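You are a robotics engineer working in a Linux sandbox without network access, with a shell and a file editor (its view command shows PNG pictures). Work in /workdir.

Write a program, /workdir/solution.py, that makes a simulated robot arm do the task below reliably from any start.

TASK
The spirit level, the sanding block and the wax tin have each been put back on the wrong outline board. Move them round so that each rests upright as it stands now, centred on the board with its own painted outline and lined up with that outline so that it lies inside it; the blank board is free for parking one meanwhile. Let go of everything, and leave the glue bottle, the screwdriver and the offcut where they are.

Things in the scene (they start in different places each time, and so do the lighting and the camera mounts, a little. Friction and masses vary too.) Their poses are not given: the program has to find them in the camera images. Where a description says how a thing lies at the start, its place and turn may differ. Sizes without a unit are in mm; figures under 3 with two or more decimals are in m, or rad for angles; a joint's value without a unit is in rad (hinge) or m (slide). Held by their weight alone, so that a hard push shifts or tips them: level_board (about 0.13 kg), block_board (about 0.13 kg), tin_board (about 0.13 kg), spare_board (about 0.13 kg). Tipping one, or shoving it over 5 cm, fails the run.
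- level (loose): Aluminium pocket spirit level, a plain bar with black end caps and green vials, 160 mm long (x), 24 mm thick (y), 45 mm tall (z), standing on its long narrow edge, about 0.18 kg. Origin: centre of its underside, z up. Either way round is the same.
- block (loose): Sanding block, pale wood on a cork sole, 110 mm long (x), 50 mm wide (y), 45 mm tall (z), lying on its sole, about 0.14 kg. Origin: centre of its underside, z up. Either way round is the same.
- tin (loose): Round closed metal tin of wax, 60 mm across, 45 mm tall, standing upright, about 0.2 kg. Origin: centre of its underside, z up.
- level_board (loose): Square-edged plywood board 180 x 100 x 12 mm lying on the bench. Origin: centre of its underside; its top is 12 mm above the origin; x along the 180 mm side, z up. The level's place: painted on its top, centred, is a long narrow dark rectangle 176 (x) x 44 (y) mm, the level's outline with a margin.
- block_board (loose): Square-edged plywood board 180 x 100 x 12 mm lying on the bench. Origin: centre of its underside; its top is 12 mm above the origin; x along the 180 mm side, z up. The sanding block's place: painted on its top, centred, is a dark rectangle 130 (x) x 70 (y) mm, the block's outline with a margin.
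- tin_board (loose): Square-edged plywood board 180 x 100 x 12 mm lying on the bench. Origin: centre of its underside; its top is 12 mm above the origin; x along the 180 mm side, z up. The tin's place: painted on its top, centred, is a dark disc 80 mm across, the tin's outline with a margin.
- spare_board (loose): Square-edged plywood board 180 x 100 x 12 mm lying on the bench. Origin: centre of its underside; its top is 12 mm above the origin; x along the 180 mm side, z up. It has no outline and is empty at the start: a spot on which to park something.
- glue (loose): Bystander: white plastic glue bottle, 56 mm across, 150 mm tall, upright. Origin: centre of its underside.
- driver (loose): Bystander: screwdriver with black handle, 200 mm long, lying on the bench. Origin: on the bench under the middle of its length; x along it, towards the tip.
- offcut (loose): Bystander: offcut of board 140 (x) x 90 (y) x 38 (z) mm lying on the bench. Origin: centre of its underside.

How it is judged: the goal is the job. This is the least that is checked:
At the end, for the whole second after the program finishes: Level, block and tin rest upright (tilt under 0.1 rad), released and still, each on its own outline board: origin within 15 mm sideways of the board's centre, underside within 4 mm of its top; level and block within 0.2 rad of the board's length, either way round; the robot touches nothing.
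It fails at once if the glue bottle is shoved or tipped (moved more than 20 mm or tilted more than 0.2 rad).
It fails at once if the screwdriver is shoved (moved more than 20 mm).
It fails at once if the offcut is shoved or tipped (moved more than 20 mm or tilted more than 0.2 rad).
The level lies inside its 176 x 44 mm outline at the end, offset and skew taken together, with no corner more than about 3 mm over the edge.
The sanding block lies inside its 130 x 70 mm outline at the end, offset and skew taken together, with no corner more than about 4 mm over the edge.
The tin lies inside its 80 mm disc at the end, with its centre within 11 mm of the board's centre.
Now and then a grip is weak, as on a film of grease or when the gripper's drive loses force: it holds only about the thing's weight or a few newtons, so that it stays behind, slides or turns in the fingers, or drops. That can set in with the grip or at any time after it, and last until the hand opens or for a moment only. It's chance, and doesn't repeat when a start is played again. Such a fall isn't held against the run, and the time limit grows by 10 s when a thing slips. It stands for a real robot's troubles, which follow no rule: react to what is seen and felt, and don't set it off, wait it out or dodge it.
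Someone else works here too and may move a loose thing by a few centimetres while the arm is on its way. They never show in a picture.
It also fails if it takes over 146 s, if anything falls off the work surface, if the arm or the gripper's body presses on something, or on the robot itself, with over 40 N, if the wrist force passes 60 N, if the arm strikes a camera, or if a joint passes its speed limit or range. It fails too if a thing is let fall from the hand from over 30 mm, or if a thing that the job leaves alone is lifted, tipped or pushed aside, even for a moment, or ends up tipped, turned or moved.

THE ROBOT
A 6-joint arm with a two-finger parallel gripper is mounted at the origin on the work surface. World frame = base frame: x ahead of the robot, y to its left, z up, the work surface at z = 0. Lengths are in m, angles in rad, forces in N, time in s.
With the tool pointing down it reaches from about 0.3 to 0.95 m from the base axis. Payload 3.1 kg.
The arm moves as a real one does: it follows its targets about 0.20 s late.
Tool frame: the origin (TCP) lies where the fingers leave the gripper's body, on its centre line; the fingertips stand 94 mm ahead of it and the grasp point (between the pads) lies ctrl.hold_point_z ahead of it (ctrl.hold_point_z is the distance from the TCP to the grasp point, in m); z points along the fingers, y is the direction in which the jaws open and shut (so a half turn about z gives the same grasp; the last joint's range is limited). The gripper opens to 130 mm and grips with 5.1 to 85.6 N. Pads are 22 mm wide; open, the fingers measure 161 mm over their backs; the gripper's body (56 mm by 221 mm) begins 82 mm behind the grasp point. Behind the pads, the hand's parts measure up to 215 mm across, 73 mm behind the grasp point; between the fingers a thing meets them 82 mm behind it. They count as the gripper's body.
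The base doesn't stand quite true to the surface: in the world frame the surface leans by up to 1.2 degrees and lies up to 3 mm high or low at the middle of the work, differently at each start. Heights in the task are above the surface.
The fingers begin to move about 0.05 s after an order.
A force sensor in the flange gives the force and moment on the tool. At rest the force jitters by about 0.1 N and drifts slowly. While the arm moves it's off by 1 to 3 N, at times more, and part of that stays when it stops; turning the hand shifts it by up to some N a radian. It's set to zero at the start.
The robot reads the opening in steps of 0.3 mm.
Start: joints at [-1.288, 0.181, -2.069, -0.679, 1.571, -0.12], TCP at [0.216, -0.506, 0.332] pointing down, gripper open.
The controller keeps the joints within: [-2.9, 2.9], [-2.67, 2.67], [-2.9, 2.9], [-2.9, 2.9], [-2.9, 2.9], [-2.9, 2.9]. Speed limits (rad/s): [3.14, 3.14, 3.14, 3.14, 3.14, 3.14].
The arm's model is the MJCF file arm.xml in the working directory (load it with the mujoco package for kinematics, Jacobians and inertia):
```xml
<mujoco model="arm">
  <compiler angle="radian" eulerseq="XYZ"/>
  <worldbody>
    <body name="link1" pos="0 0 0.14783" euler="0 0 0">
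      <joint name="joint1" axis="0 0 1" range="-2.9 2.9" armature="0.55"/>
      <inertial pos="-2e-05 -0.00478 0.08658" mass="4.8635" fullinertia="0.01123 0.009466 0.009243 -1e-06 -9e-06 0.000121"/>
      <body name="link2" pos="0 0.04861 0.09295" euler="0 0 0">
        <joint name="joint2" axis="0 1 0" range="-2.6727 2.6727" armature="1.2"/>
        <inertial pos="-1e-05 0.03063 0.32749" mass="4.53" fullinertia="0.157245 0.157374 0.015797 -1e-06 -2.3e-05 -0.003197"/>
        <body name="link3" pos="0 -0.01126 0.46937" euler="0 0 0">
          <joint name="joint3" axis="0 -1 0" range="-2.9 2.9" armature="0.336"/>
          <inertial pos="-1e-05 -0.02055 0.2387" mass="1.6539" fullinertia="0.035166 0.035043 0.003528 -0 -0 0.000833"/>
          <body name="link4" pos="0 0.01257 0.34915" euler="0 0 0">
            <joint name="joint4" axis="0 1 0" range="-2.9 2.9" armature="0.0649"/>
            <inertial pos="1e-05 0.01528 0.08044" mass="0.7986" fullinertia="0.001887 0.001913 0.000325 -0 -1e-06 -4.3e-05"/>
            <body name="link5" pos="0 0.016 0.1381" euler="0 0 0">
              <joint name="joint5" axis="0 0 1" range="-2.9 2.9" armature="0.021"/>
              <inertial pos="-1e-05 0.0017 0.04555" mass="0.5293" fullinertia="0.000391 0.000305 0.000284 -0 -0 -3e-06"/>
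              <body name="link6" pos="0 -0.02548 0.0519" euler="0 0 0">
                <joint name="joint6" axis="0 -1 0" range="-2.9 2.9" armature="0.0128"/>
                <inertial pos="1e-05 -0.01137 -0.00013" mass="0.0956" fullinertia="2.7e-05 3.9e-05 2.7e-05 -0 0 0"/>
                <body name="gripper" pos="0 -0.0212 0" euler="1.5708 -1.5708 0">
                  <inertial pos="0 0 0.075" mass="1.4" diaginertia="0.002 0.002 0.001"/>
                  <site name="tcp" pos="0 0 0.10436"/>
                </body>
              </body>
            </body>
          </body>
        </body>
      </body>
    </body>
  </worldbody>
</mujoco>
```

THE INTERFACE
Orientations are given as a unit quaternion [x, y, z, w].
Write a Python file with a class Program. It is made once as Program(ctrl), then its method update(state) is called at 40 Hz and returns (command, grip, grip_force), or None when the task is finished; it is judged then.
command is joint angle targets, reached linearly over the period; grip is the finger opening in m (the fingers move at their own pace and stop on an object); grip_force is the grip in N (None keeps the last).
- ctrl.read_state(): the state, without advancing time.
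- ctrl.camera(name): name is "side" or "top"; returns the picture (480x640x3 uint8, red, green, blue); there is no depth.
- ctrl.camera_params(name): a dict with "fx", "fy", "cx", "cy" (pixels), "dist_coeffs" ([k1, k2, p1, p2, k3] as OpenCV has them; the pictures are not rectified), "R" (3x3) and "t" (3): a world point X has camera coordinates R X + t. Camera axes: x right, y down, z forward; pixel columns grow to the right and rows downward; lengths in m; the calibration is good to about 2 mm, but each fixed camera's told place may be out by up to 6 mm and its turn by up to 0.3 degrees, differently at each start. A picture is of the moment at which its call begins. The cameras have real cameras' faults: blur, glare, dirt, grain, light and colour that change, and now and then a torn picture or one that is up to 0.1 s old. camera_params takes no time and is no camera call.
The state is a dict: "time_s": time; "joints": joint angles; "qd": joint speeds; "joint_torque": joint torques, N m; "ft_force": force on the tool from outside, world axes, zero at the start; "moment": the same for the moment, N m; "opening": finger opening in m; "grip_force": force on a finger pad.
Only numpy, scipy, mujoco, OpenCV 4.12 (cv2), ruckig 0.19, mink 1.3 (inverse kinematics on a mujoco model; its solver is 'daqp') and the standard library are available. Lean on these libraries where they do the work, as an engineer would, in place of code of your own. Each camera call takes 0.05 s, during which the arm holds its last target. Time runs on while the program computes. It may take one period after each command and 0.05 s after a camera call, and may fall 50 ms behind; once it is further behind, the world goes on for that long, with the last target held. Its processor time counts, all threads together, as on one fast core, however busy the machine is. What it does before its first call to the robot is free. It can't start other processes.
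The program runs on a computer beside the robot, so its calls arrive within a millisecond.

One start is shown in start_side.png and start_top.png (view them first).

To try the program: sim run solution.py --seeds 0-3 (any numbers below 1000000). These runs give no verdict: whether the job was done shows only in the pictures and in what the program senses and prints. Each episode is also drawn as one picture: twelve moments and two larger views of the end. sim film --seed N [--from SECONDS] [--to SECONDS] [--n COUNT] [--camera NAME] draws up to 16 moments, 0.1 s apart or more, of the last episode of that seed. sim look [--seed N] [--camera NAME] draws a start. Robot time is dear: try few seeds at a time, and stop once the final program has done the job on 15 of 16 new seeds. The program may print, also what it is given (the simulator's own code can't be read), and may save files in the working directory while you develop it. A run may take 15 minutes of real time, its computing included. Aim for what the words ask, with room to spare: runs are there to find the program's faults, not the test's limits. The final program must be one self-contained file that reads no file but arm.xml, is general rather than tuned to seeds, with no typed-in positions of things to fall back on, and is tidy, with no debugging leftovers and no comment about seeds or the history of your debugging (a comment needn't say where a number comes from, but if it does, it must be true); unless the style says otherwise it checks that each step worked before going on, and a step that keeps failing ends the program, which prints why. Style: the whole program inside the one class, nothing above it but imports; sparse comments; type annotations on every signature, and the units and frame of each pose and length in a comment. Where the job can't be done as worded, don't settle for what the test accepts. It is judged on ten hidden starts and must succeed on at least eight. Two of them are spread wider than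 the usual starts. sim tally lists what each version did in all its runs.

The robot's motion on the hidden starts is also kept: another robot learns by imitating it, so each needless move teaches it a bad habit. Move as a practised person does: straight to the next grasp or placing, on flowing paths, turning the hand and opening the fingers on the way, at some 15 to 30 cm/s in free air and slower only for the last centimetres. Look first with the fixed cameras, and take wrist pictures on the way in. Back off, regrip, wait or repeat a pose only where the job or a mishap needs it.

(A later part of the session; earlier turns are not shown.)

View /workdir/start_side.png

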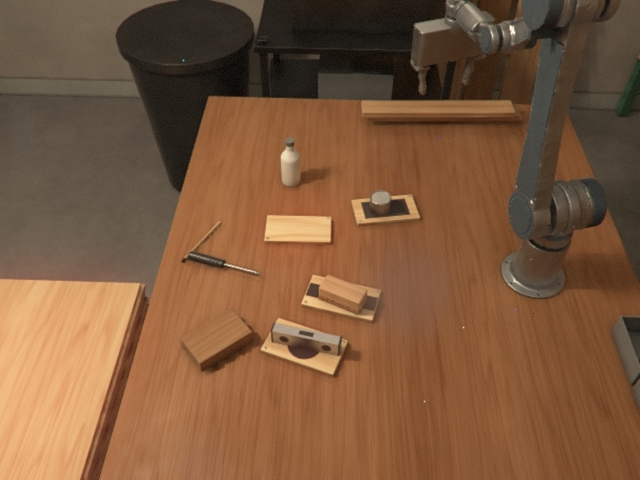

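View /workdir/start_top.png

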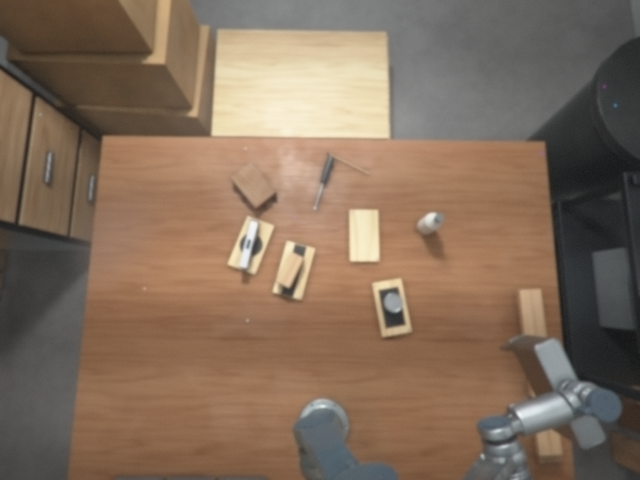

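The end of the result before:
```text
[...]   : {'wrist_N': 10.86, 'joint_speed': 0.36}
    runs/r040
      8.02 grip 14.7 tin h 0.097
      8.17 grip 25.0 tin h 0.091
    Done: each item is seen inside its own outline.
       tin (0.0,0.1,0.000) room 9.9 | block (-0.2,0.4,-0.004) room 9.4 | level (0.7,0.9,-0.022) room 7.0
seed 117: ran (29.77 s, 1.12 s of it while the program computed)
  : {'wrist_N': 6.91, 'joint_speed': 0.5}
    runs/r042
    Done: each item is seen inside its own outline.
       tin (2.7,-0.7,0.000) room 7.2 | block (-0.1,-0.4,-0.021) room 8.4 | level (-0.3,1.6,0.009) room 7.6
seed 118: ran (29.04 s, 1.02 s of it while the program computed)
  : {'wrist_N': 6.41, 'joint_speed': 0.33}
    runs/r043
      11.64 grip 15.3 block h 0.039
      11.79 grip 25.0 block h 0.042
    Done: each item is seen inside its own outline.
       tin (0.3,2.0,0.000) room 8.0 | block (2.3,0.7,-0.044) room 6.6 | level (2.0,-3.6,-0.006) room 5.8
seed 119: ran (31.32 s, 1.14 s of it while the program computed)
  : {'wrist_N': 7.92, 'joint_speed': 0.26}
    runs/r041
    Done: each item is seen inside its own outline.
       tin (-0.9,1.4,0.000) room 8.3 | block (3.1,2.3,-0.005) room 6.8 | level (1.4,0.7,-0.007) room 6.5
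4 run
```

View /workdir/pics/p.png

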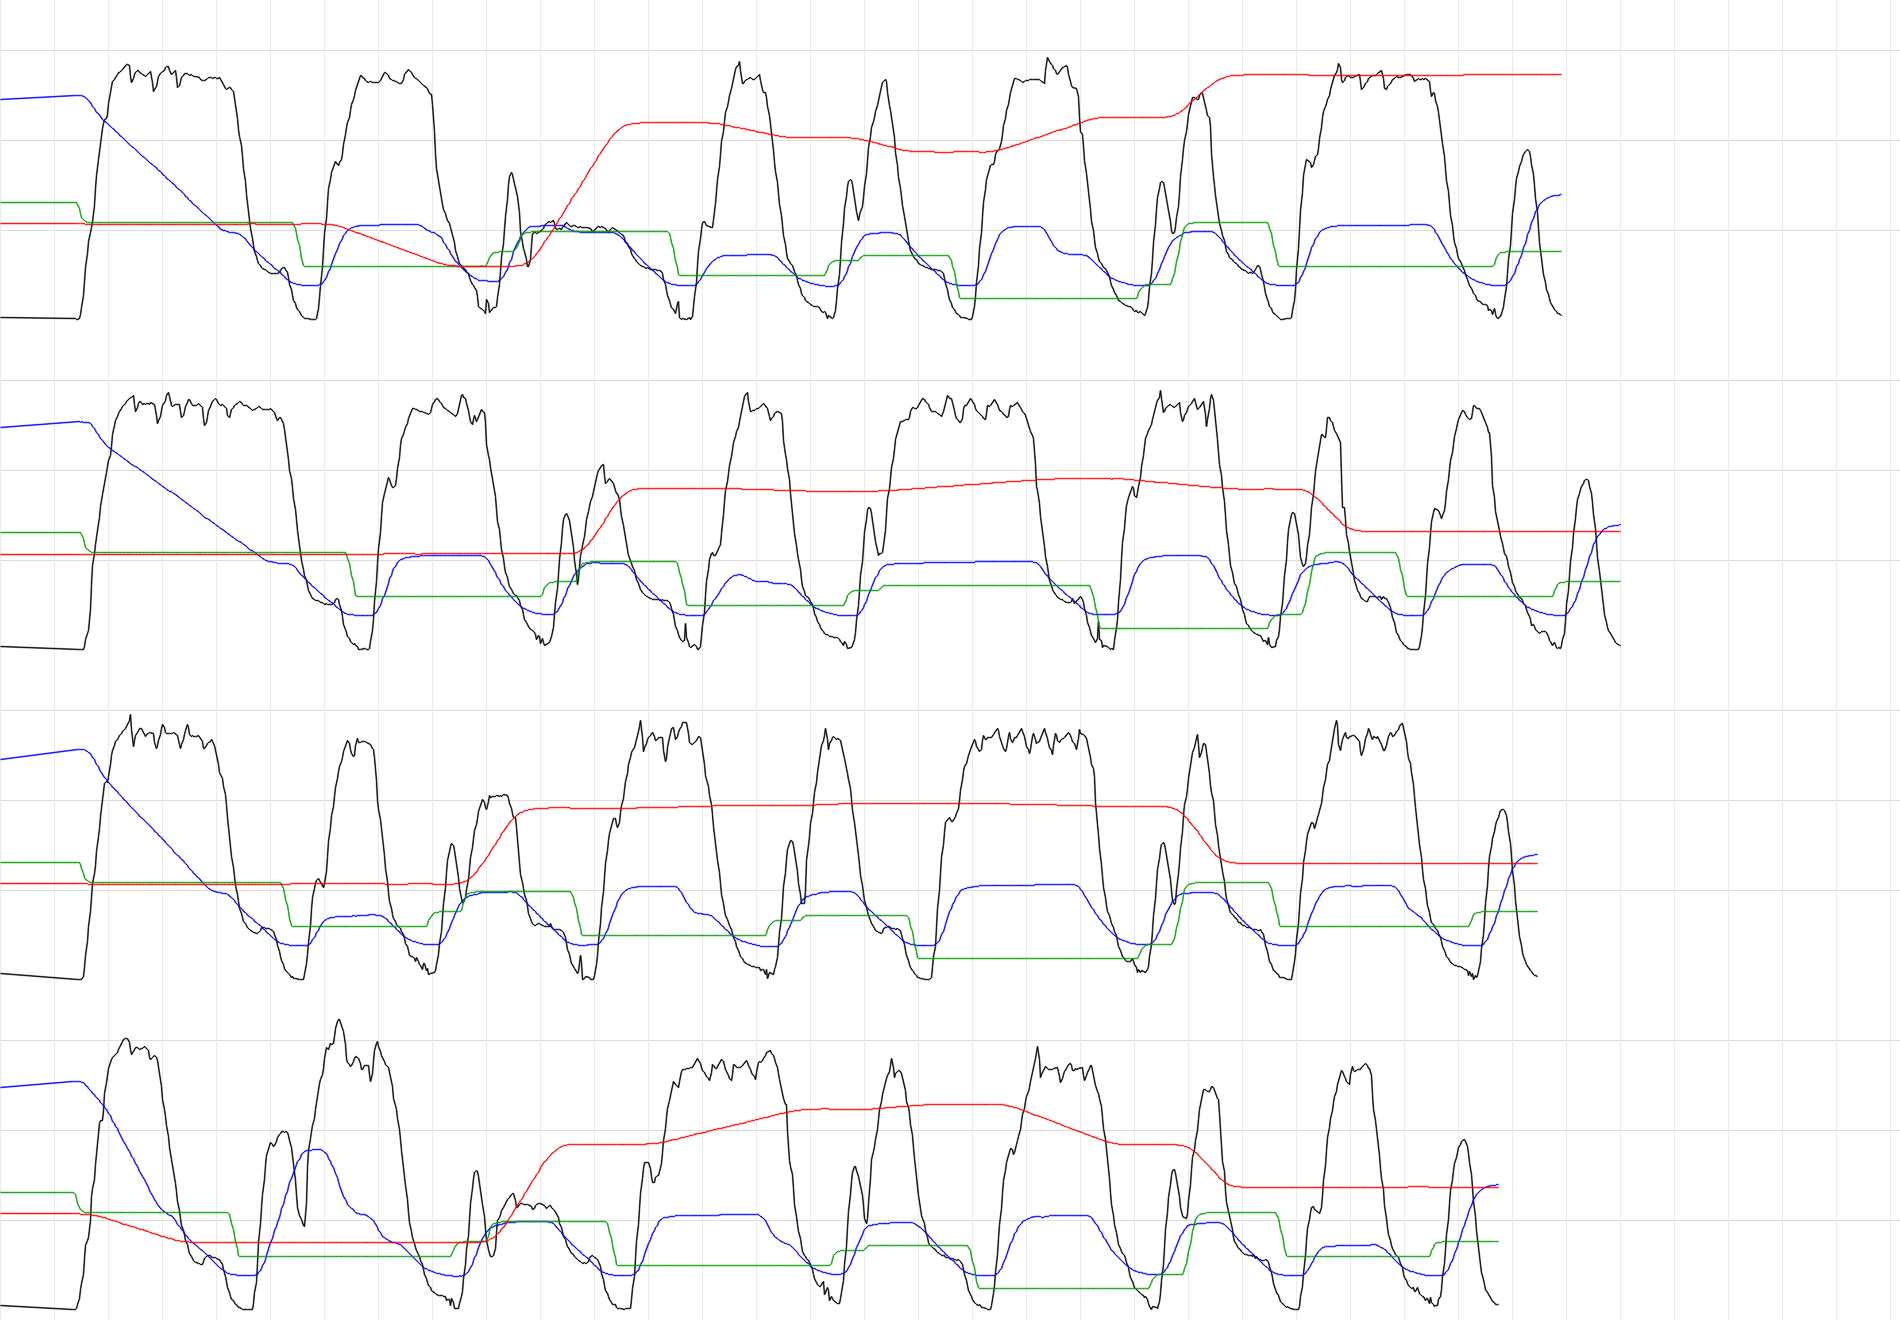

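```bash
cd /workdir && cat -n solution.py | sed -n 1,520p
```

```bash
cd /workdir && cat -n solution.py | sed -n 520,1000p
```

```text
     1	from dataclasses import dataclass, field, replace
     2	from typing import Any, Callable, Generator, Iterator
     3	
     4	import cv2
     5	import mink
     6	import mujoco
     7	import numpy as np
     8	import ruckig
     9	from numpy.lib.stride_tricks import sliding_window_view
    10	from scipy.optimize import linear_sum_assignment
    11	from scipy.spatial.transform import Rotation
    12	
    13	
    14	class Program:
    15	    """Moves the level, the block and the tin onto their own outline boards.
    16	
    17	    Units are m, rad, N and s unless marked px. The bench frame has the base frame's x and y,
    18	    with z the height above the leaning bench. A thing's pose is (x, y, yaw) in the bench frame.
    19	    A hand pose is (x, y, z, yaw, pitch) of the grasp point in the bench frame: at yaw 0 the jaws
    20	    close along y, and pitch leans the hand about the jaw axis. A thing's own frame has its origin
    21	    at the centre of its underside, x along its length and z up.
    22	    """
    23	
    24	    PERIOD = 0.025  # s
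    25	    CAMERAS = ("side", "top")
    26	    ITEMS = ("tin", "block", "level")  # in order of preference for parking
    27	    ROUND = ("tin", "glue")
    28	    SIZE = {  # m, own frame
    29	        "level": (0.160, 0.024, 0.045), "block": (0.110, 0.050, 0.045), "tin": (0.060, 0.060, 0.045),
    30	        "board": (0.180, 0.100, 0.012), "offcut": (0.140, 0.090, 0.038), "glue": (0.056, 0.056, 0.150),
    31	    }
    32	    OUTLINE = {"level": (0.176, 0.044), "block": (0.130, 0.070), "tin": (0.080, 0.080)}  # m, board's frame
    33	    SPOTS = {  # m, own frame: points at which a thing shows its plain colour
    34	        "level": [(x, 0, 0.045) for x in (-0.065, -0.048, -0.03, 0.03, 0.048, 0.065)],
    35	        "block": [(x, y, 0.045) for x in (-0.045, -0.022, 0, 0.022, 0.045) for y in (-0.016, 0, 0.016)],
    36	        "tin": [(x, y, 0.045) for x in (-0.014, 0, 0.014) for y in (-0.014, 0, 0.014)],
    37	        "glue": [(0, 0, z) for z in (0.05, 0.065, 0.08, 0.095, 0.11)],
    38	    }
    39	    BOARD_TOP = 0.012  # m above the bench
    40	    GRASP_HEIGHT = 0.026  # m above the item's underside
    41	    GRIP_FORCE = 25.0  # N
    42	    RELEASE = 0.016  # m by which the jaws open to let go
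    43	    NO_ROOM = 30.0  # cost of a hand pose that cannot be used
    44	    CRUISE, RISE, CAREFUL, CREEP = 0.27, 0.2, 0.055, 0.014  # m/s
    45	    CELL = 0.003  # m, step of the search grid on the bench
    46	    FAINT = 0.035  # contrast per px at which an edge counts half
    47	    PALE = np.array([0.7, -0.5, 1.0], np.float32)  # change of colour from bench or paint to bare plywood
    48	    CLUTTER = 0.25  # edge score given to what cannot be seen
    49	    FOUND = {"tin": 0.33, "level": 0.4, "block": 0.5, "board": 0.45, "offcut": 0.45, "glue": 0.42}  # least fit quality
    50	    UNSURE = np.diag([0.004, 0.004, 0.05]) ** 2  # covariance of a pose not yet fitted
    51	    ARM_BOXES = (  # body, centre and half size in m in that body's frame
    52	        ("link2", (0, 0.035, 0.24), (0.07, 0.09, 0.31)),
    53	        ("link3", (0, -0.02, 0.0), (0.07, 0.07, 0.07)),
    54	        ("link3", (0, -0.025, 0.19), (0.045, 0.05, 0.2)),
    55	        ("link4", (0, 0.015, 0.07), (0.037, 0.04, 0.11)),
    56	        ("link5", (0, 0.005, 0.05), (0.036, 0.045, 0.036)),
    57	        ("gripper", (0, 0, 0.068), (0.029, 0.111, 0.044)),
    58	    )
    59	
    60	    @dataclass(eq=False)
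    61	    class Thing:
    62	        kind: str
    63	        pose: np.ndarray  # (x, y, yaw), bench frame
    64	        base: float = 0.0  # m, underside above the bench
    65	        paint: str = ""  # the item whose outline a board bears
    66	        cov: np.ndarray = field(default_factory=lambda: Program.UNSURE)  # of pose
    67	        rumour: np.ndarray | None = None  # pose at which one picture alone has shown it
    68	        doubted: bool = False  # the last picture did not show it at its pose
    69	        pin: np.ndarray | None = None  # hand pose at which it was let go, until it is next seen
    70	        seen: bool = True  # since it was last handled
    71	        misses: int = 0  # pictures in a row in which it should have shown and did not
    72	        earlier: dict[str, Any] = field(default_factory=dict)  # by camera, a view of it where it is now
    73	
    74	        @property
    75	        def lost(self) -> bool:
    76	            return self.misses >= 2
    77	
    78	    @dataclass
    79	    class View:
    80	        camera: str
    81	        colour: np.ndarray  # brightness and two colour differences, relative to the local light
    82	        hidden: np.ndarray  # 1 where the robot may be in the way
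    83	        warmth: float  # of the bench's colour
    84	
    85	    @dataclass
    86	    class Fit:
    87	        pose: np.ndarray  # (x, y, yaw), bench frame
    88	        cov: np.ndarray
    89	        visible: float  # share of the edges not hidden
    90	        quality: float  # share of the visible edges found
    91	
    92	    class Failure(Exception):
    93	        pass
    94	
    95	    def __init__(self, ctrl: Any) -> None:
    96	        cv2.setNumThreads(1)
    97	        self.ctrl = ctrl
    98	        self.shapes = self.make_shapes()
    99	        self.rims = {kind: self.make_rim(kind) for kind in self.SIZE}
   100	        self.model = mujoco.MjModel.from_xml_path("arm.xml")
   101	        self.data = mujoco.MjData(self.model)
   102	        self.arm = mink.Configuration(self.model)
   103	        self.task = mink.FrameTask("tcp", "site", 1.0, 1.0)
   104	        self.limits = [mink.ConfigurationLimit(self.model, min_distance_from_limits=0.02)]
   105	
   106	        # Base frame: each camera's error of turn and of place, then the bench's x slope, y slope and height.
   107	        self.calib = np.zeros(15)
   108	        self.calib_cov = np.diag(np.r_[np.repeat([0.0025, 0.0035, 0.0025, 0.0035], 3), 0.011, 0.011, 0.002] ** 2)
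   109	        self.told = {camera: ctrl.camera_params(camera) for camera in self.CAMERAS}
   110	        self.mounts = {camera: self.mount(camera, self.calib) for camera in self.CAMERAS}
   111	
   112	        self.things: list[Program.Thing] = []
   113	        self.held: Program.Thing | None = None
   114	        self.hold = np.zeros(5)  # hand pose in the own frame of the item being handled
   115	        self.backlog: list[tuple[Program.View, Program.Thing]] = []
   116	        self.looked_at = 0.0  # s
   117	        self.due = ""  # the camera to use in the next period
   118	        self.changes = 0  # how often a thing was found moved
   119	
   120	        self.state = ctrl.read_state()
   121	        self.clock = self.state["time_s"]
   122	        self.arm.update(self.state["joints"])
   123	        self.hand = self.hand_pose(self.state["joints"], 0.0)  # measured
   124	        self.aim = self.hand.copy()  # commanded now
   125	        self.goal = self.hand.copy()  # where the command is heading
   126	        self.slow_zones: list[tuple[float, float]] = []  # below a height (m, bench frame), a speed down (m/s)
   127	        self.free_force = 0.0  # N, upward force read when nothing is touched
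   128	        self.opening = 0.13
   129	        self.sweep = self.make_profile(self.aim[[0, 1, 3, 4]], [0.7, 0.7, 3.0, 2.0], 0.14)
   130	        self.hoist = self.make_profile(self.aim[[2]], [0.9], 0.02)
   131	        self.script = self.job()
   132	
   133	    def update(self, state: dict[str, Any]) -> tuple[np.ndarray, float, float] | None:
   134	        self.state = state
   135	        self.hand = self.hand_pose(state["joints"], self.aim[3])
   136	        try:
   137	            next(self.script)
   138	        except StopIteration:
   139	            return None
   140	        except self.Failure as failure:
   141	            print(f"Giving up: {failure}")
   142	            return None
   143	        return self.steer(), self.opening, self.GRIP_FORCE
   144	
   145	    # ---- The job ----
   146	
   147	    def job(self) -> Iterator[None]:
   148	        self.survey()
   149	        tries = dict.fromkeys(self.ITEMS, 0)
   150	        while True:
   151	            move = self.next_move()
   152	            if move is None:
   153	                yield from self.withdraw()
   154	                if self.next_move() is None:
   155	                    print("Done: each item is seen inside its own outline.")
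   156	                    return
   157	                continue
   158	            item, board = move
   159	            tries[item.kind] += 1
   160	            if tries[item.kind] > 6:
   161	                raise self.Failure(f"the {item.kind} is still not in place after six tries")
   162	            if item.lost or not ((yield from self.pick(item, board)) and (yield from self.place(item, board))):
   163	                yield from self.recover(item)
   164	
   165	    def named(self, kind: str, paint: str = "") -> Thing:
   166	        return next(t for t in self.things if (t.kind, t.paint) == (kind, paint))
   167	
   168	    def on(self, board: Thing, points: np.ndarray) -> np.ndarray:
   169	        """The x and y (m) in the board's own frame of points in the bench frame."""
   170	        return (points[..., :2] - board.pose[:2]) @ self.spin(board.pose[2])[:2, :2]
   171	
   172	    def bears(self, board: Thing, item: Thing) -> bool:
   173	        return bool((np.abs(self.on(board, item.pose)) < np.array(self.SIZE["board"][:2]) / 2).all())
   174	
   175	    def leeway(self, item: Thing) -> float:
   176	        """Least distance (m) from the item's rim to the edge of its outline, negative outside."""
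   177	        rim, half = self.on(self.named("board", item.kind), self.rim(item)), np.array(self.OUTLINE[item.kind]) / 2
   178	        return float((half[0] - np.linalg.norm(rim, axis=1) if item.kind == "tin" else half - np.abs(rim)).min())
   179	
   180	    def blockers(self, board: Thing, item: Thing) -> list[Thing]:
   181	        """The other items that are in the way of setting this one down on the board."""
   182	        room = np.array(self.SIZE[item.kind][:2]) / 2 + [0.012, 0.03]
   183	        return [other for other in map(self.named, self.ITEMS) if other is not item
   184	                and (self.bears(board, other) or (np.abs(self.on(board, self.rim(other))) < room).all(1).any())]
   185	
   186	    def next_move(self) -> tuple[Thing, Thing] | None:
   187	        astray = [item for item in map(self.named, self.ITEMS) if item.lost or self.leeway(item) < 0.001]
   188	        blockers = {item: self.blockers(self.named("board", item.kind), item) for item in astray}
   189	        ready = [item for item in astray if item.lost or not blockers[item]]
   190	        if ready:
   191	            item = min(ready, key=lambda item: np.linalg.norm(item.pose[:2] - self.hand[:2]))
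   192	            return item, self.named("board", item.kind)
   193	        for item in astray:
   194	            if any(item in others for others in blockers.values()) and not self.blockers(self.named("board"), item):
   195	                return item, self.named("board")
   196	        if astray:
   197	            raise self.Failure("no board is free")
   198	        return None
   199	
   200	    def pick(self, item: Thing, board: Thing) -> Generator[None, None, bool]:
   201	        """Grips the item in a way that also suits setting it down on the board."""
   202	        width = self.SIZE[item.kind][1]
   203	        changes, opening = -1, 0.0
   204	
   205	        def target() -> np.ndarray:
   206	            nonlocal changes, opening
   207	            if changes != self.changes:
   208	                changes = self.changes
   209	                self.hold, opening = self.choose_grasp(item, board)
   210	            goal = self.attach(item.pose, item.base, self.hold)
   211	            if self.hand[2] > 0.07 or np.linalg.norm(self.hand[:2] - goal[:2]) < 0.01:
   212	                self.opening = opening
   213	            return goal
   214	
   215	        if not (yield from self.travel(target, item)):
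   216	            print(f"The {item.kind} is not where it was expected.")
   217	            return False
   218	        self.backlog.clear()
   219	        self.opening, steady = 0.0, 0
   220	        for _ in range(60):
   221	            before = self.state["opening"]
   222	            yield
   223	            pressing = self.state["grip_force"] > 0.3 and abs(self.state["opening"] - before) < 0.0005
   224	            steady = steady + 1 if pressing else 0
   225	            if steady >= 2 and self.grips(item):
   226	                self.hold, self.held = self.measure_hold(item), item
   227	                return True
   228	        print(f"The fingers closed to {self.state['opening']:.3f} m, which is not the width of the {item.kind}.")
   229	        return False
   230	
   231	    def measure_hold(self, item: Thing) -> np.ndarray:
   232	        """Hand pose in the own frame of the item that the jaws have just centred."""
   233	        hand, along, skew = self.hand, self.spin(self.hand[3])[:2, 0], 0.0
   234	        item.pose = np.r_[hand[:2] + along * (along @ (item.pose[:2] - hand[:2])), hand[3]]
   235	        view = self.take_view("side")
   236	        fit = self.fit(view, item, self.search([view], item, 0.009, item.pose[2:])[1])
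   237	        if fit.visible > 0.3 and fit.quality > max(0.42, self.FOUND[item.kind]):
   238	            # An item wedged askew holds the jaws a little wider than it is.
   239	            excess = max(self.state["opening"] - self.SIZE[item.kind][1], 0)
   240	            skew = np.clip(fit.pose[2] - hand[3], -excess / 0.012, excess / 0.012)
   241	            if excess < 0.001 and item.base == self.BOARD_TOP:
   242	                self.learn_from_jaws(view, item, fit, hand)
   243	        return np.array([along @ (hand[:2] - item.pose[:2]), 0, hand[2] - item.base, -skew, hand[4]])
   244	
   245	    def grips(self, item: Thing) -> bool:
   246	        return -0.003 < self.state["opening"] - self.SIZE[item.kind][1] < 0.012
   247	
   248	    def place(self, item: Thing, board: Thing) -> Generator[None, None, bool]:
   249	        """Carries the held item to the middle of the board, sets it down and lets go."""
   250	        width, start = self.SIZE[item.kind][1], self.hand.copy()
   251	        changes, turn = -1, 0.0
   252	
   253	        def target() -> np.ndarray:
   254	            nonlocal changes, turn
   255	            if changes != self.changes:
   256	                changes = self.changes
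   257	                cost, turn = self.choose_turn(item, board, self.hold, width + self.RELEASE, self.aim[3])
   258	                if cost > self.NO_ROOM:
   259	                    raise self.Failure(f"there is no room for the hand where the {item.kind} should go")
   260	            return self.attach(board.pose + [0, 0, turn], self.BOARD_TOP, self.hold)
< truncated lines 261-307 >
... item is in place")
   308	
   309	    def recover(self, item: Thing) -> Iterator[None]:
   310	        """Finds an item again after a mishap, moving out of the cameras' way only as far as needed."""
   311	        self.opening = max(self.opening, self.SIZE[item.kind][1] + 0.04)
   312	        self.backlog.clear()
   313	        stages = ((0.11, 0.0, 0.075, 1.0), (0.25, 0.2, 0.18, 1.0), (0.25, 0.1, 0.36, 1.0), (0.25, 0.0, 0.12, 0.85))
   314	        for height, retreat, radius, leniency in stages:
   315	            yield from self.back_off(height, retreat)
   316	            if self.relocate([self.take_view(camera) for camera in self.CAMERAS], item, radius, leniency):
   317	                return
   318	        raise self.Failure(f"the {item.kind} is not to be found upright; it may have fallen over")
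   319	
   320	    # ---- Grasps and clearance ----
   321	
   322	    def attach(self, pose: np.ndarray, base: float, hold: np.ndarray) -> np.ndarray:
   323	        """Hand pose for an item at pose and height base, from the hand pose in the item's own frame."""
   324	        return np.r_[[*pose[:2], base] + self.spin(pose[2]) @ hold[:3], pose[2] + hold[3], hold[4]]
   325	
   326	    def detach(self, hand: np.ndarray) -> tuple[np.ndarray, float]:
   327	        """Pose and height of the underside (m, bench frame) of the held item at a hand pose."""
   328	        yaw = hand[3] - self.hold[3]
   329	        x, y, z = hand[:3] - self.spin(yaw) @ self.hold[:3]
   330	        return np.array([x, y, yaw]), z
   331	
   332	    def headroom(self, hands: np.ndarray, opening: float, margin: float, skip: Thing | None) -> np.ndarray:
   333	        """Least height (m, bench frame) of each hand pose that is in reach and margin (m) sideways of things."""
   334	        points = np.vstack([self.rim(t) for t in self.things if t.kind != "board" and t is not skip])
   335	        dx, dy = points[:, 0] - hands[:, :1], points[:, 1] - hands[:, 1:2]
   336	        cos, sin = np.cos(hands[:, 3:4]), np.sin(hands[:, 3:4])
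   337	        along, across = cos * dx + sin * dy, np.abs(cos * dy - sin * dx)
   338	        cos, sin = np.cos(hands[:, 4:]), np.sin(hands[:, 4:])
   339	        # Fingers and body (m): half thickness, half width, and how far each end is behind the grasp point.
   340	        slabs = ((0.012, opening / 2 + 0.016, -0.012, 0.073), (0.028, 0.111, 0.073, 0.17))
   341	        parts = [(np.minimum(a * sin, b * sin) - thick * cos, np.maximum(a * sin, b * sin) + thick * cos,
   342	                  wide, thick * np.abs(sin) - a * cos) for thick, wide, a, b in slabs]
   343	        if self.held is not None:
   344	            length, width, _ = self.SIZE[self.held.kind]
   345	            parts.append((-self.hold[0] - length / 2, -self.hold[0] + length / 2, width / 2, self.hold[2] + 0.004))
   346	        floors = [np.where((along > low - margin) & (along < high + margin) & (across < wide + margin),
   347	                           points[:, 2] + drop, 0).max(1) for low, high, wide, drop in parts]
   348	        # The elbow's limit keeps the wrist out of a ball round the shoulder.
   349	        wrist = np.linalg.norm(hands[:, :2] + 0.21 * sin * np.c_[np.cos(hands[:, 3]), np.sin(hands[:, 3])], axis=1)
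   350	        depth = np.sqrt(np.maximum(0.17 ** 2 - (wrist - 0.195) ** 2, 0))
   351	        return np.max([*floors, (0.03 + depth) * (depth > 0)], axis=0)
   352	
   353	    def awkwardness(self, item: Thing, hands: np.ndarray, opening: float) -> np.ndarray:
   354	        """Cost of each hand pose for crowding other things, straining the last joint or hiding the tin."""
   355	        cost = self.NO_ROOM * (np.abs(hands[:, 3] - np.arctan2(hands[:, 1], hands[:, 0])) > 2.4)
   356	        for margin, penalty in ((0.02, 1.0), (0.012, 3.0), (0.005, self.NO_ROOM)):
   357	            cost += penalty * (self.headroom(hands, opening, margin, item) > hands[:, 2] - 0.004)
   358	        if item.kind == "tin":
   359	            sight = self.eye("side")[:2] - hands[:, :2]
   360	            cost += 1.5 * (np.abs(np.sin(hands[:, 3] - np.arctan2(sight[:, 1], sight[:, 0]))) > 0.72)
   361	        return cost
   362	
   363	    def turns(self, item: Thing, pose: np.ndarray, yaw: float) -> np.ndarray:
   364	        """Turns that leave the item at pose looking the same, round the hand's yaw."""
   365	        if item.kind == "tin":
   366	            return yaw - pose[2] + np.arange(-12, 13) * np.pi / 16
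   367	        return np.pi * (np.round((yaw - pose[2]) / np.pi) + np.arange(-1, 2))
   368	
   369	    def choose_turn(self, item: Thing, place: Thing, hold: np.ndarray, opening: float,
   370	                    yaw: float) -> tuple[float, float]:
   371	        """Cost and turn of the best way to have the hand on the item at a place, coming from yaw."""
   372	        turns = self.turns(item, place.pose, yaw)
   373	        base = item.base if place is item else self.BOARD_TOP
   374	        hands = np.array([self.attach(place.pose + [0, 0, turn], base, hold) for turn in turns])
   375	        cost = self.awkwardness(item, hands, opening) + 0.7 * np.abs(hands[:, 3] - yaw)
   376	        return float(cost.min()), float(turns[cost.argmin()])
   377	
   378	    def choose_grasp(self, item: Thing, board: Thing) -> tuple[np.ndarray, float]:
   379	        """Hand pose in the item's own frame, and opening (m), that suit both the pick and the placing."""
   380	        width, options = self.SIZE[item.kind][1], []
   381	        height = max(self.GRASP_HEIGHT, self.BOARD_TOP + 0.019 - item.base)  # fingertips above any board
   382	        shift = 0.0 if item.kind == "tin" else 0.025
   383	        for along, pitch in ((0, 0), (0, 0.35), (0, -0.35), (0, 0.6), (0, -0.6), (shift, 0.7), (-shift, -0.7)):
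   384	            for spare, penalty in ((0.048, 0.0), (0.024, 1.6)):
   385	                hold = np.array([along, 0, height, 0, pitch])
   386	                pick, turn = self.choose_turn(item, item, hold, width + spare, self.aim[3])
   387	                place, _ = self.choose_turn(item, board, hold, width + self.RELEASE, item.pose[2] + turn)
   388	                hold[:4] = np.r_[self.spin(turn) @ hold[:3], turn]
   389	                options.append((pick + place + penalty + 4 * abs(pitch), hold, width + spare))
   390	            if min(option[0] for option in options) < 2.5:
   391	                break
   392	        cost, hold, opening = min(options, key=lambda option: option[0])
   393	        if cost > self.NO_ROOM:
   394	            raise self.Failure(f"there is no room for the hand round the {item.kind}")
   395	        return hold, opening
   396	
   397	    # ---- Motion ----
   398	
   399	    def travel(self, target: Callable[[], np.ndarray], focus: Thing) -> Generator[None, None, bool]:
   400	        """Arches over what is in the way and down to a hand pose that follows the focus as it is seen."""
   401	        loaded, forces = self.held is not None, []
   402	        slope = max(self.aim[2] - 0.09, 0) / max(np.linalg.norm((target() - self.aim)[:2]), 0.1)
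   403	        ceiling, interval, patience = self.aim[2], 0.4, 60
   404	        for _ in range(600):
   405	            self.glance(focus, interval)
   406	            goal = target()
   407	            way = goal - self.aim
   408	            gap = np.linalg.norm(way[:2]) + 0.06 * np.abs(way[3:]).sum()
   409	            shares = np.linspace(0, 1, 4 + int(gap / 0.025))
   410	            opening = max(self.opening, self.state["opening"])
   411	            floors = np.maximum(self.headroom(self.aim + shares[:, None] * way, opening, 0.025, self.held), 0.054)
   412	            entry = goal[2] + (0.008 if loaded else 0.036)  # below it the hand must be lined up
   413	            lined_up = gap < 0.007 or (gap < 0.03 and self.aim[2] > entry + 0.008)
   414	            if lined_up or self.aim[2] > floors[shares * gap < 0.07].max() + (-0.008 if loaded else 0.002):
   415	                self.goal = goal.copy()
   416	            in_doubt = focus.doubted and lined_up and patience > 0
   417	            patience -= in_doubt
   418	            cruise = max(floors.max() + (0.018 if loaded else 0.028), min(ceiling, 0.072 + slope * gap))
   419	            self.goal[2] = cruise + 0.001 * (60 - patience) if in_doubt else goal[2] if lined_up else cruise
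   420	            self.slow_zones = [(goal[2] + 0.02, self.CAREFUL), (goal[2] + 0.004, self.CREEP)]
   421	            if not loaded:
   422	                self.slow_zones = [(entry + 0.002, self.CAREFUL)]
   423	            # The last pictures come before contact is possible, as the force cannot be read during one.
   424	            entering = lined_up and not in_doubt and self.aim[2] < self.slow_zones[0][0]
   425	            interval = np.inf if entering else 0.1 if focus.doubted and gap < 0.15 else 0.22 if gap < 0.05 else 0.4
   426	
   427	            forces.append(self.state["ft_force"][2])
   428	            self.free_force = float(np.median(forces[-20:]))
   429	            bumped = lined_up and self.hand[2] > self.aim[2] + 0.002 and forces[-1] - self.free_force > 5.0
   430	            if (not self.grips(self.held)) if loaded else (bumped or focus.lost):
   431	                self.halt()
   432	                return False
   433	            error = self.hand - goal
   434	            if loaded:
   435	                if bumped or (gap < 0.002 and self.aim[2] < goal[2] + 0.008 and not in_doubt):
   436	                    return True
   437	            elif np.linalg.norm(error[:2]) < 0.003 and error[2] < 0.005 and np.abs(error[3:]).max() < 0.02:
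   438	                return True
   439	            yield
   440	        raise self.Failure("the arm does not reach its goal")
   441	
   442	    def back_off(self, height: float, retreat: float) -> Iterator[None]:
   443	        """Rises to height (m, bench frame), then draws in towards the base by up to retreat (m)."""
   444	        radius = np.linalg.norm(self.aim[:2])
   445	        spot = self.aim[:2] * max(radius - retreat, min(radius, 0.3)) / radius
   446	        self.goal[2] = max(height, self.aim[2])
   447	        for _ in range(200):
   448	            if retreat and self.aim[2] > self.goal[2] - 0.05:
   449	                self.goal[:2] = spot
   450	            if self.hand[2] > self.goal[2] - 0.012 and np.linalg.norm(self.hand[:2] - self.goal[:2]) < 0.008:
   451	                return
   452	            yield
   453	        raise self.Failure("the arm does not back off")
   454	
   455	    def halt(self) -> None:
   456	        """Takes back the downward command that the lagging arm has yet to follow, and brakes."""
   457	        order = self.hoist[1]
   458	        if self.hand[2] > self.aim[2]:
   459	            self.aim[2] = self.hand[2]
   460	            order.current_position = [self.hand[2] + self.bench(self.hand)]
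   461	            order.current_velocity = order.current_acceleration = [0.0]
   462	        self.goal = self.aim.copy()
   463	        self.goal[[0, 1, 3, 4]] += 0.25 * np.array(self.sweep[1].current_velocity)
   464	
   465	    def make_profile(self, start: np.ndarray, acceleration: list[float], ramp: float) -> tuple[Any, Any, Any]:
   466	        order = ruckig.InputParameter(len(start))
   467	        order.current_position = start.tolist()
   468	        order.max_acceleration = acceleration
   469	        order.max_jerk = [a / ramp for a in acceleration]
   470	        order.synchronization = ruckig.Synchronization.Phase
   471	        return ruckig.Ruckig(len(start), self.PERIOD), order, ruckig.OutputParameter(len(start))
   472	
   473	    def steer(self) -> np.ndarray:
   474	        """Joint targets one period further along smooth horizontal and vertical profiles to the goal."""
   475	        now = self.ctrl.read_state()["time_s"]
   476	        now += self.PERIOD * bool(self.due)  # running ahead of a picture evens out the pause that it takes
   477	        steps, self.clock = int(np.clip(round((now - self.clock) / self.PERIOD), 1, 2)), now
   478	        sweep, hoist = self.sweep[1], self.hoist[1]
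   479	        if np.abs(self.goal[[0, 1, 3, 4]] - sweep.target_position).max() > 1e-6:
   480	            heading = np.abs(self.goal[:2] - self.aim[:2]) + 1e-6
   481	            shares = np.maximum(heading / np.linalg.norm(heading), 0.4)
   482	            sweep.max_velocity = [*self.CRUISE * shares, 1.2, 0.8]
   483	            sweep.target_position = self.goal[[0, 1, 3, 4]].tolist()
   484	        hoist.target_position = [self.goal[2] + self.bench(self.aim)]
   485	        for generator, order, result in steps * (self.sweep, self.hoist):
   486	            height = hoist.current_position[0] - self.bench(self.aim)
   487	            limits = [np.sqrt(speed ** 2 + 0.7 * max(height - top, 0)) for top, speed in self.slow_zones]
   488	            hoist.max_velocity, hoist.min_velocity = [self.RISE], [-min([self.RISE, *limits])]
   489	            generator.update(order, result)
   490	            result.pass_to_input(order)
   491	        self.aim[[0, 1, 3, 4]] = sweep.current_position
   492	        self.aim[2] = hoist.current_position[0] - self.bench(self.aim)
   493	
   494	        turn = Rotation.from_euler("ZYX", [self.aim[3], self.aim[4], np.pi]).as_matrix()
   495	        tcp = [*self.aim[:2], hoist.current_position[0]] - self.ctrl.hold_point_z * turn[:, 2]
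   496	        self.task.set_target(mink.SE3.from_rotation_and_translation(mink.SO3.from_matrix(turn), tcp))
   497	        for _ in range(2):
   498	            step = mink.solve_ik(self.arm, [self.task], 1.0, "daqp", 1e-6, limits=self.limits)
   499	            self.arm.integrate_inplace(step, 1.0)
   500	        return self.arm.q.copy()
   501	
   502	    def hand_pose(self, joints: np.ndarray, yaw: float) -> np.ndarray:
   503	        """Hand pose at the joint angles, its yaw within a half turn of the given one."""
   504	        self.data.qpos[:] = joints
   505	        mujoco.mj_kinematics(self.model, self.data)
   506	        turn = self.data.site("tcp").xmat.reshape(3, 3)
   507	        x, y, z = self.data.site("tcp").xpos + self.ctrl.hold_point_z * turn[:, 2]
   508	        heading, pitch, _ = Rotation.from_matrix(turn).as_euler("ZYX")
   509	        return np.array([x, y, z - self.bench(np.array([x, y])), yaw + (heading - yaw + np.pi) % (2 * np.pi) - np.pi, pitch])
   510	
   511	    # ---- Finding and following things ----
   512	
   513	    def survey(self) -> None:
   514	        """Finds everything in the first pictures, and reconciles the two cameras."""
   515	        for _ in range(3):
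   516	            views = [self.take_view(camera, 3) for camera in self.CAMERAS]
   517	            self.things = []
   518	            boards = self.find_boards(views)
   519	            self.find_items(views, boards)
   520	            qualities = [max(self.fit(view, t, t.pose).quality for view in views) for t in self.things]
```

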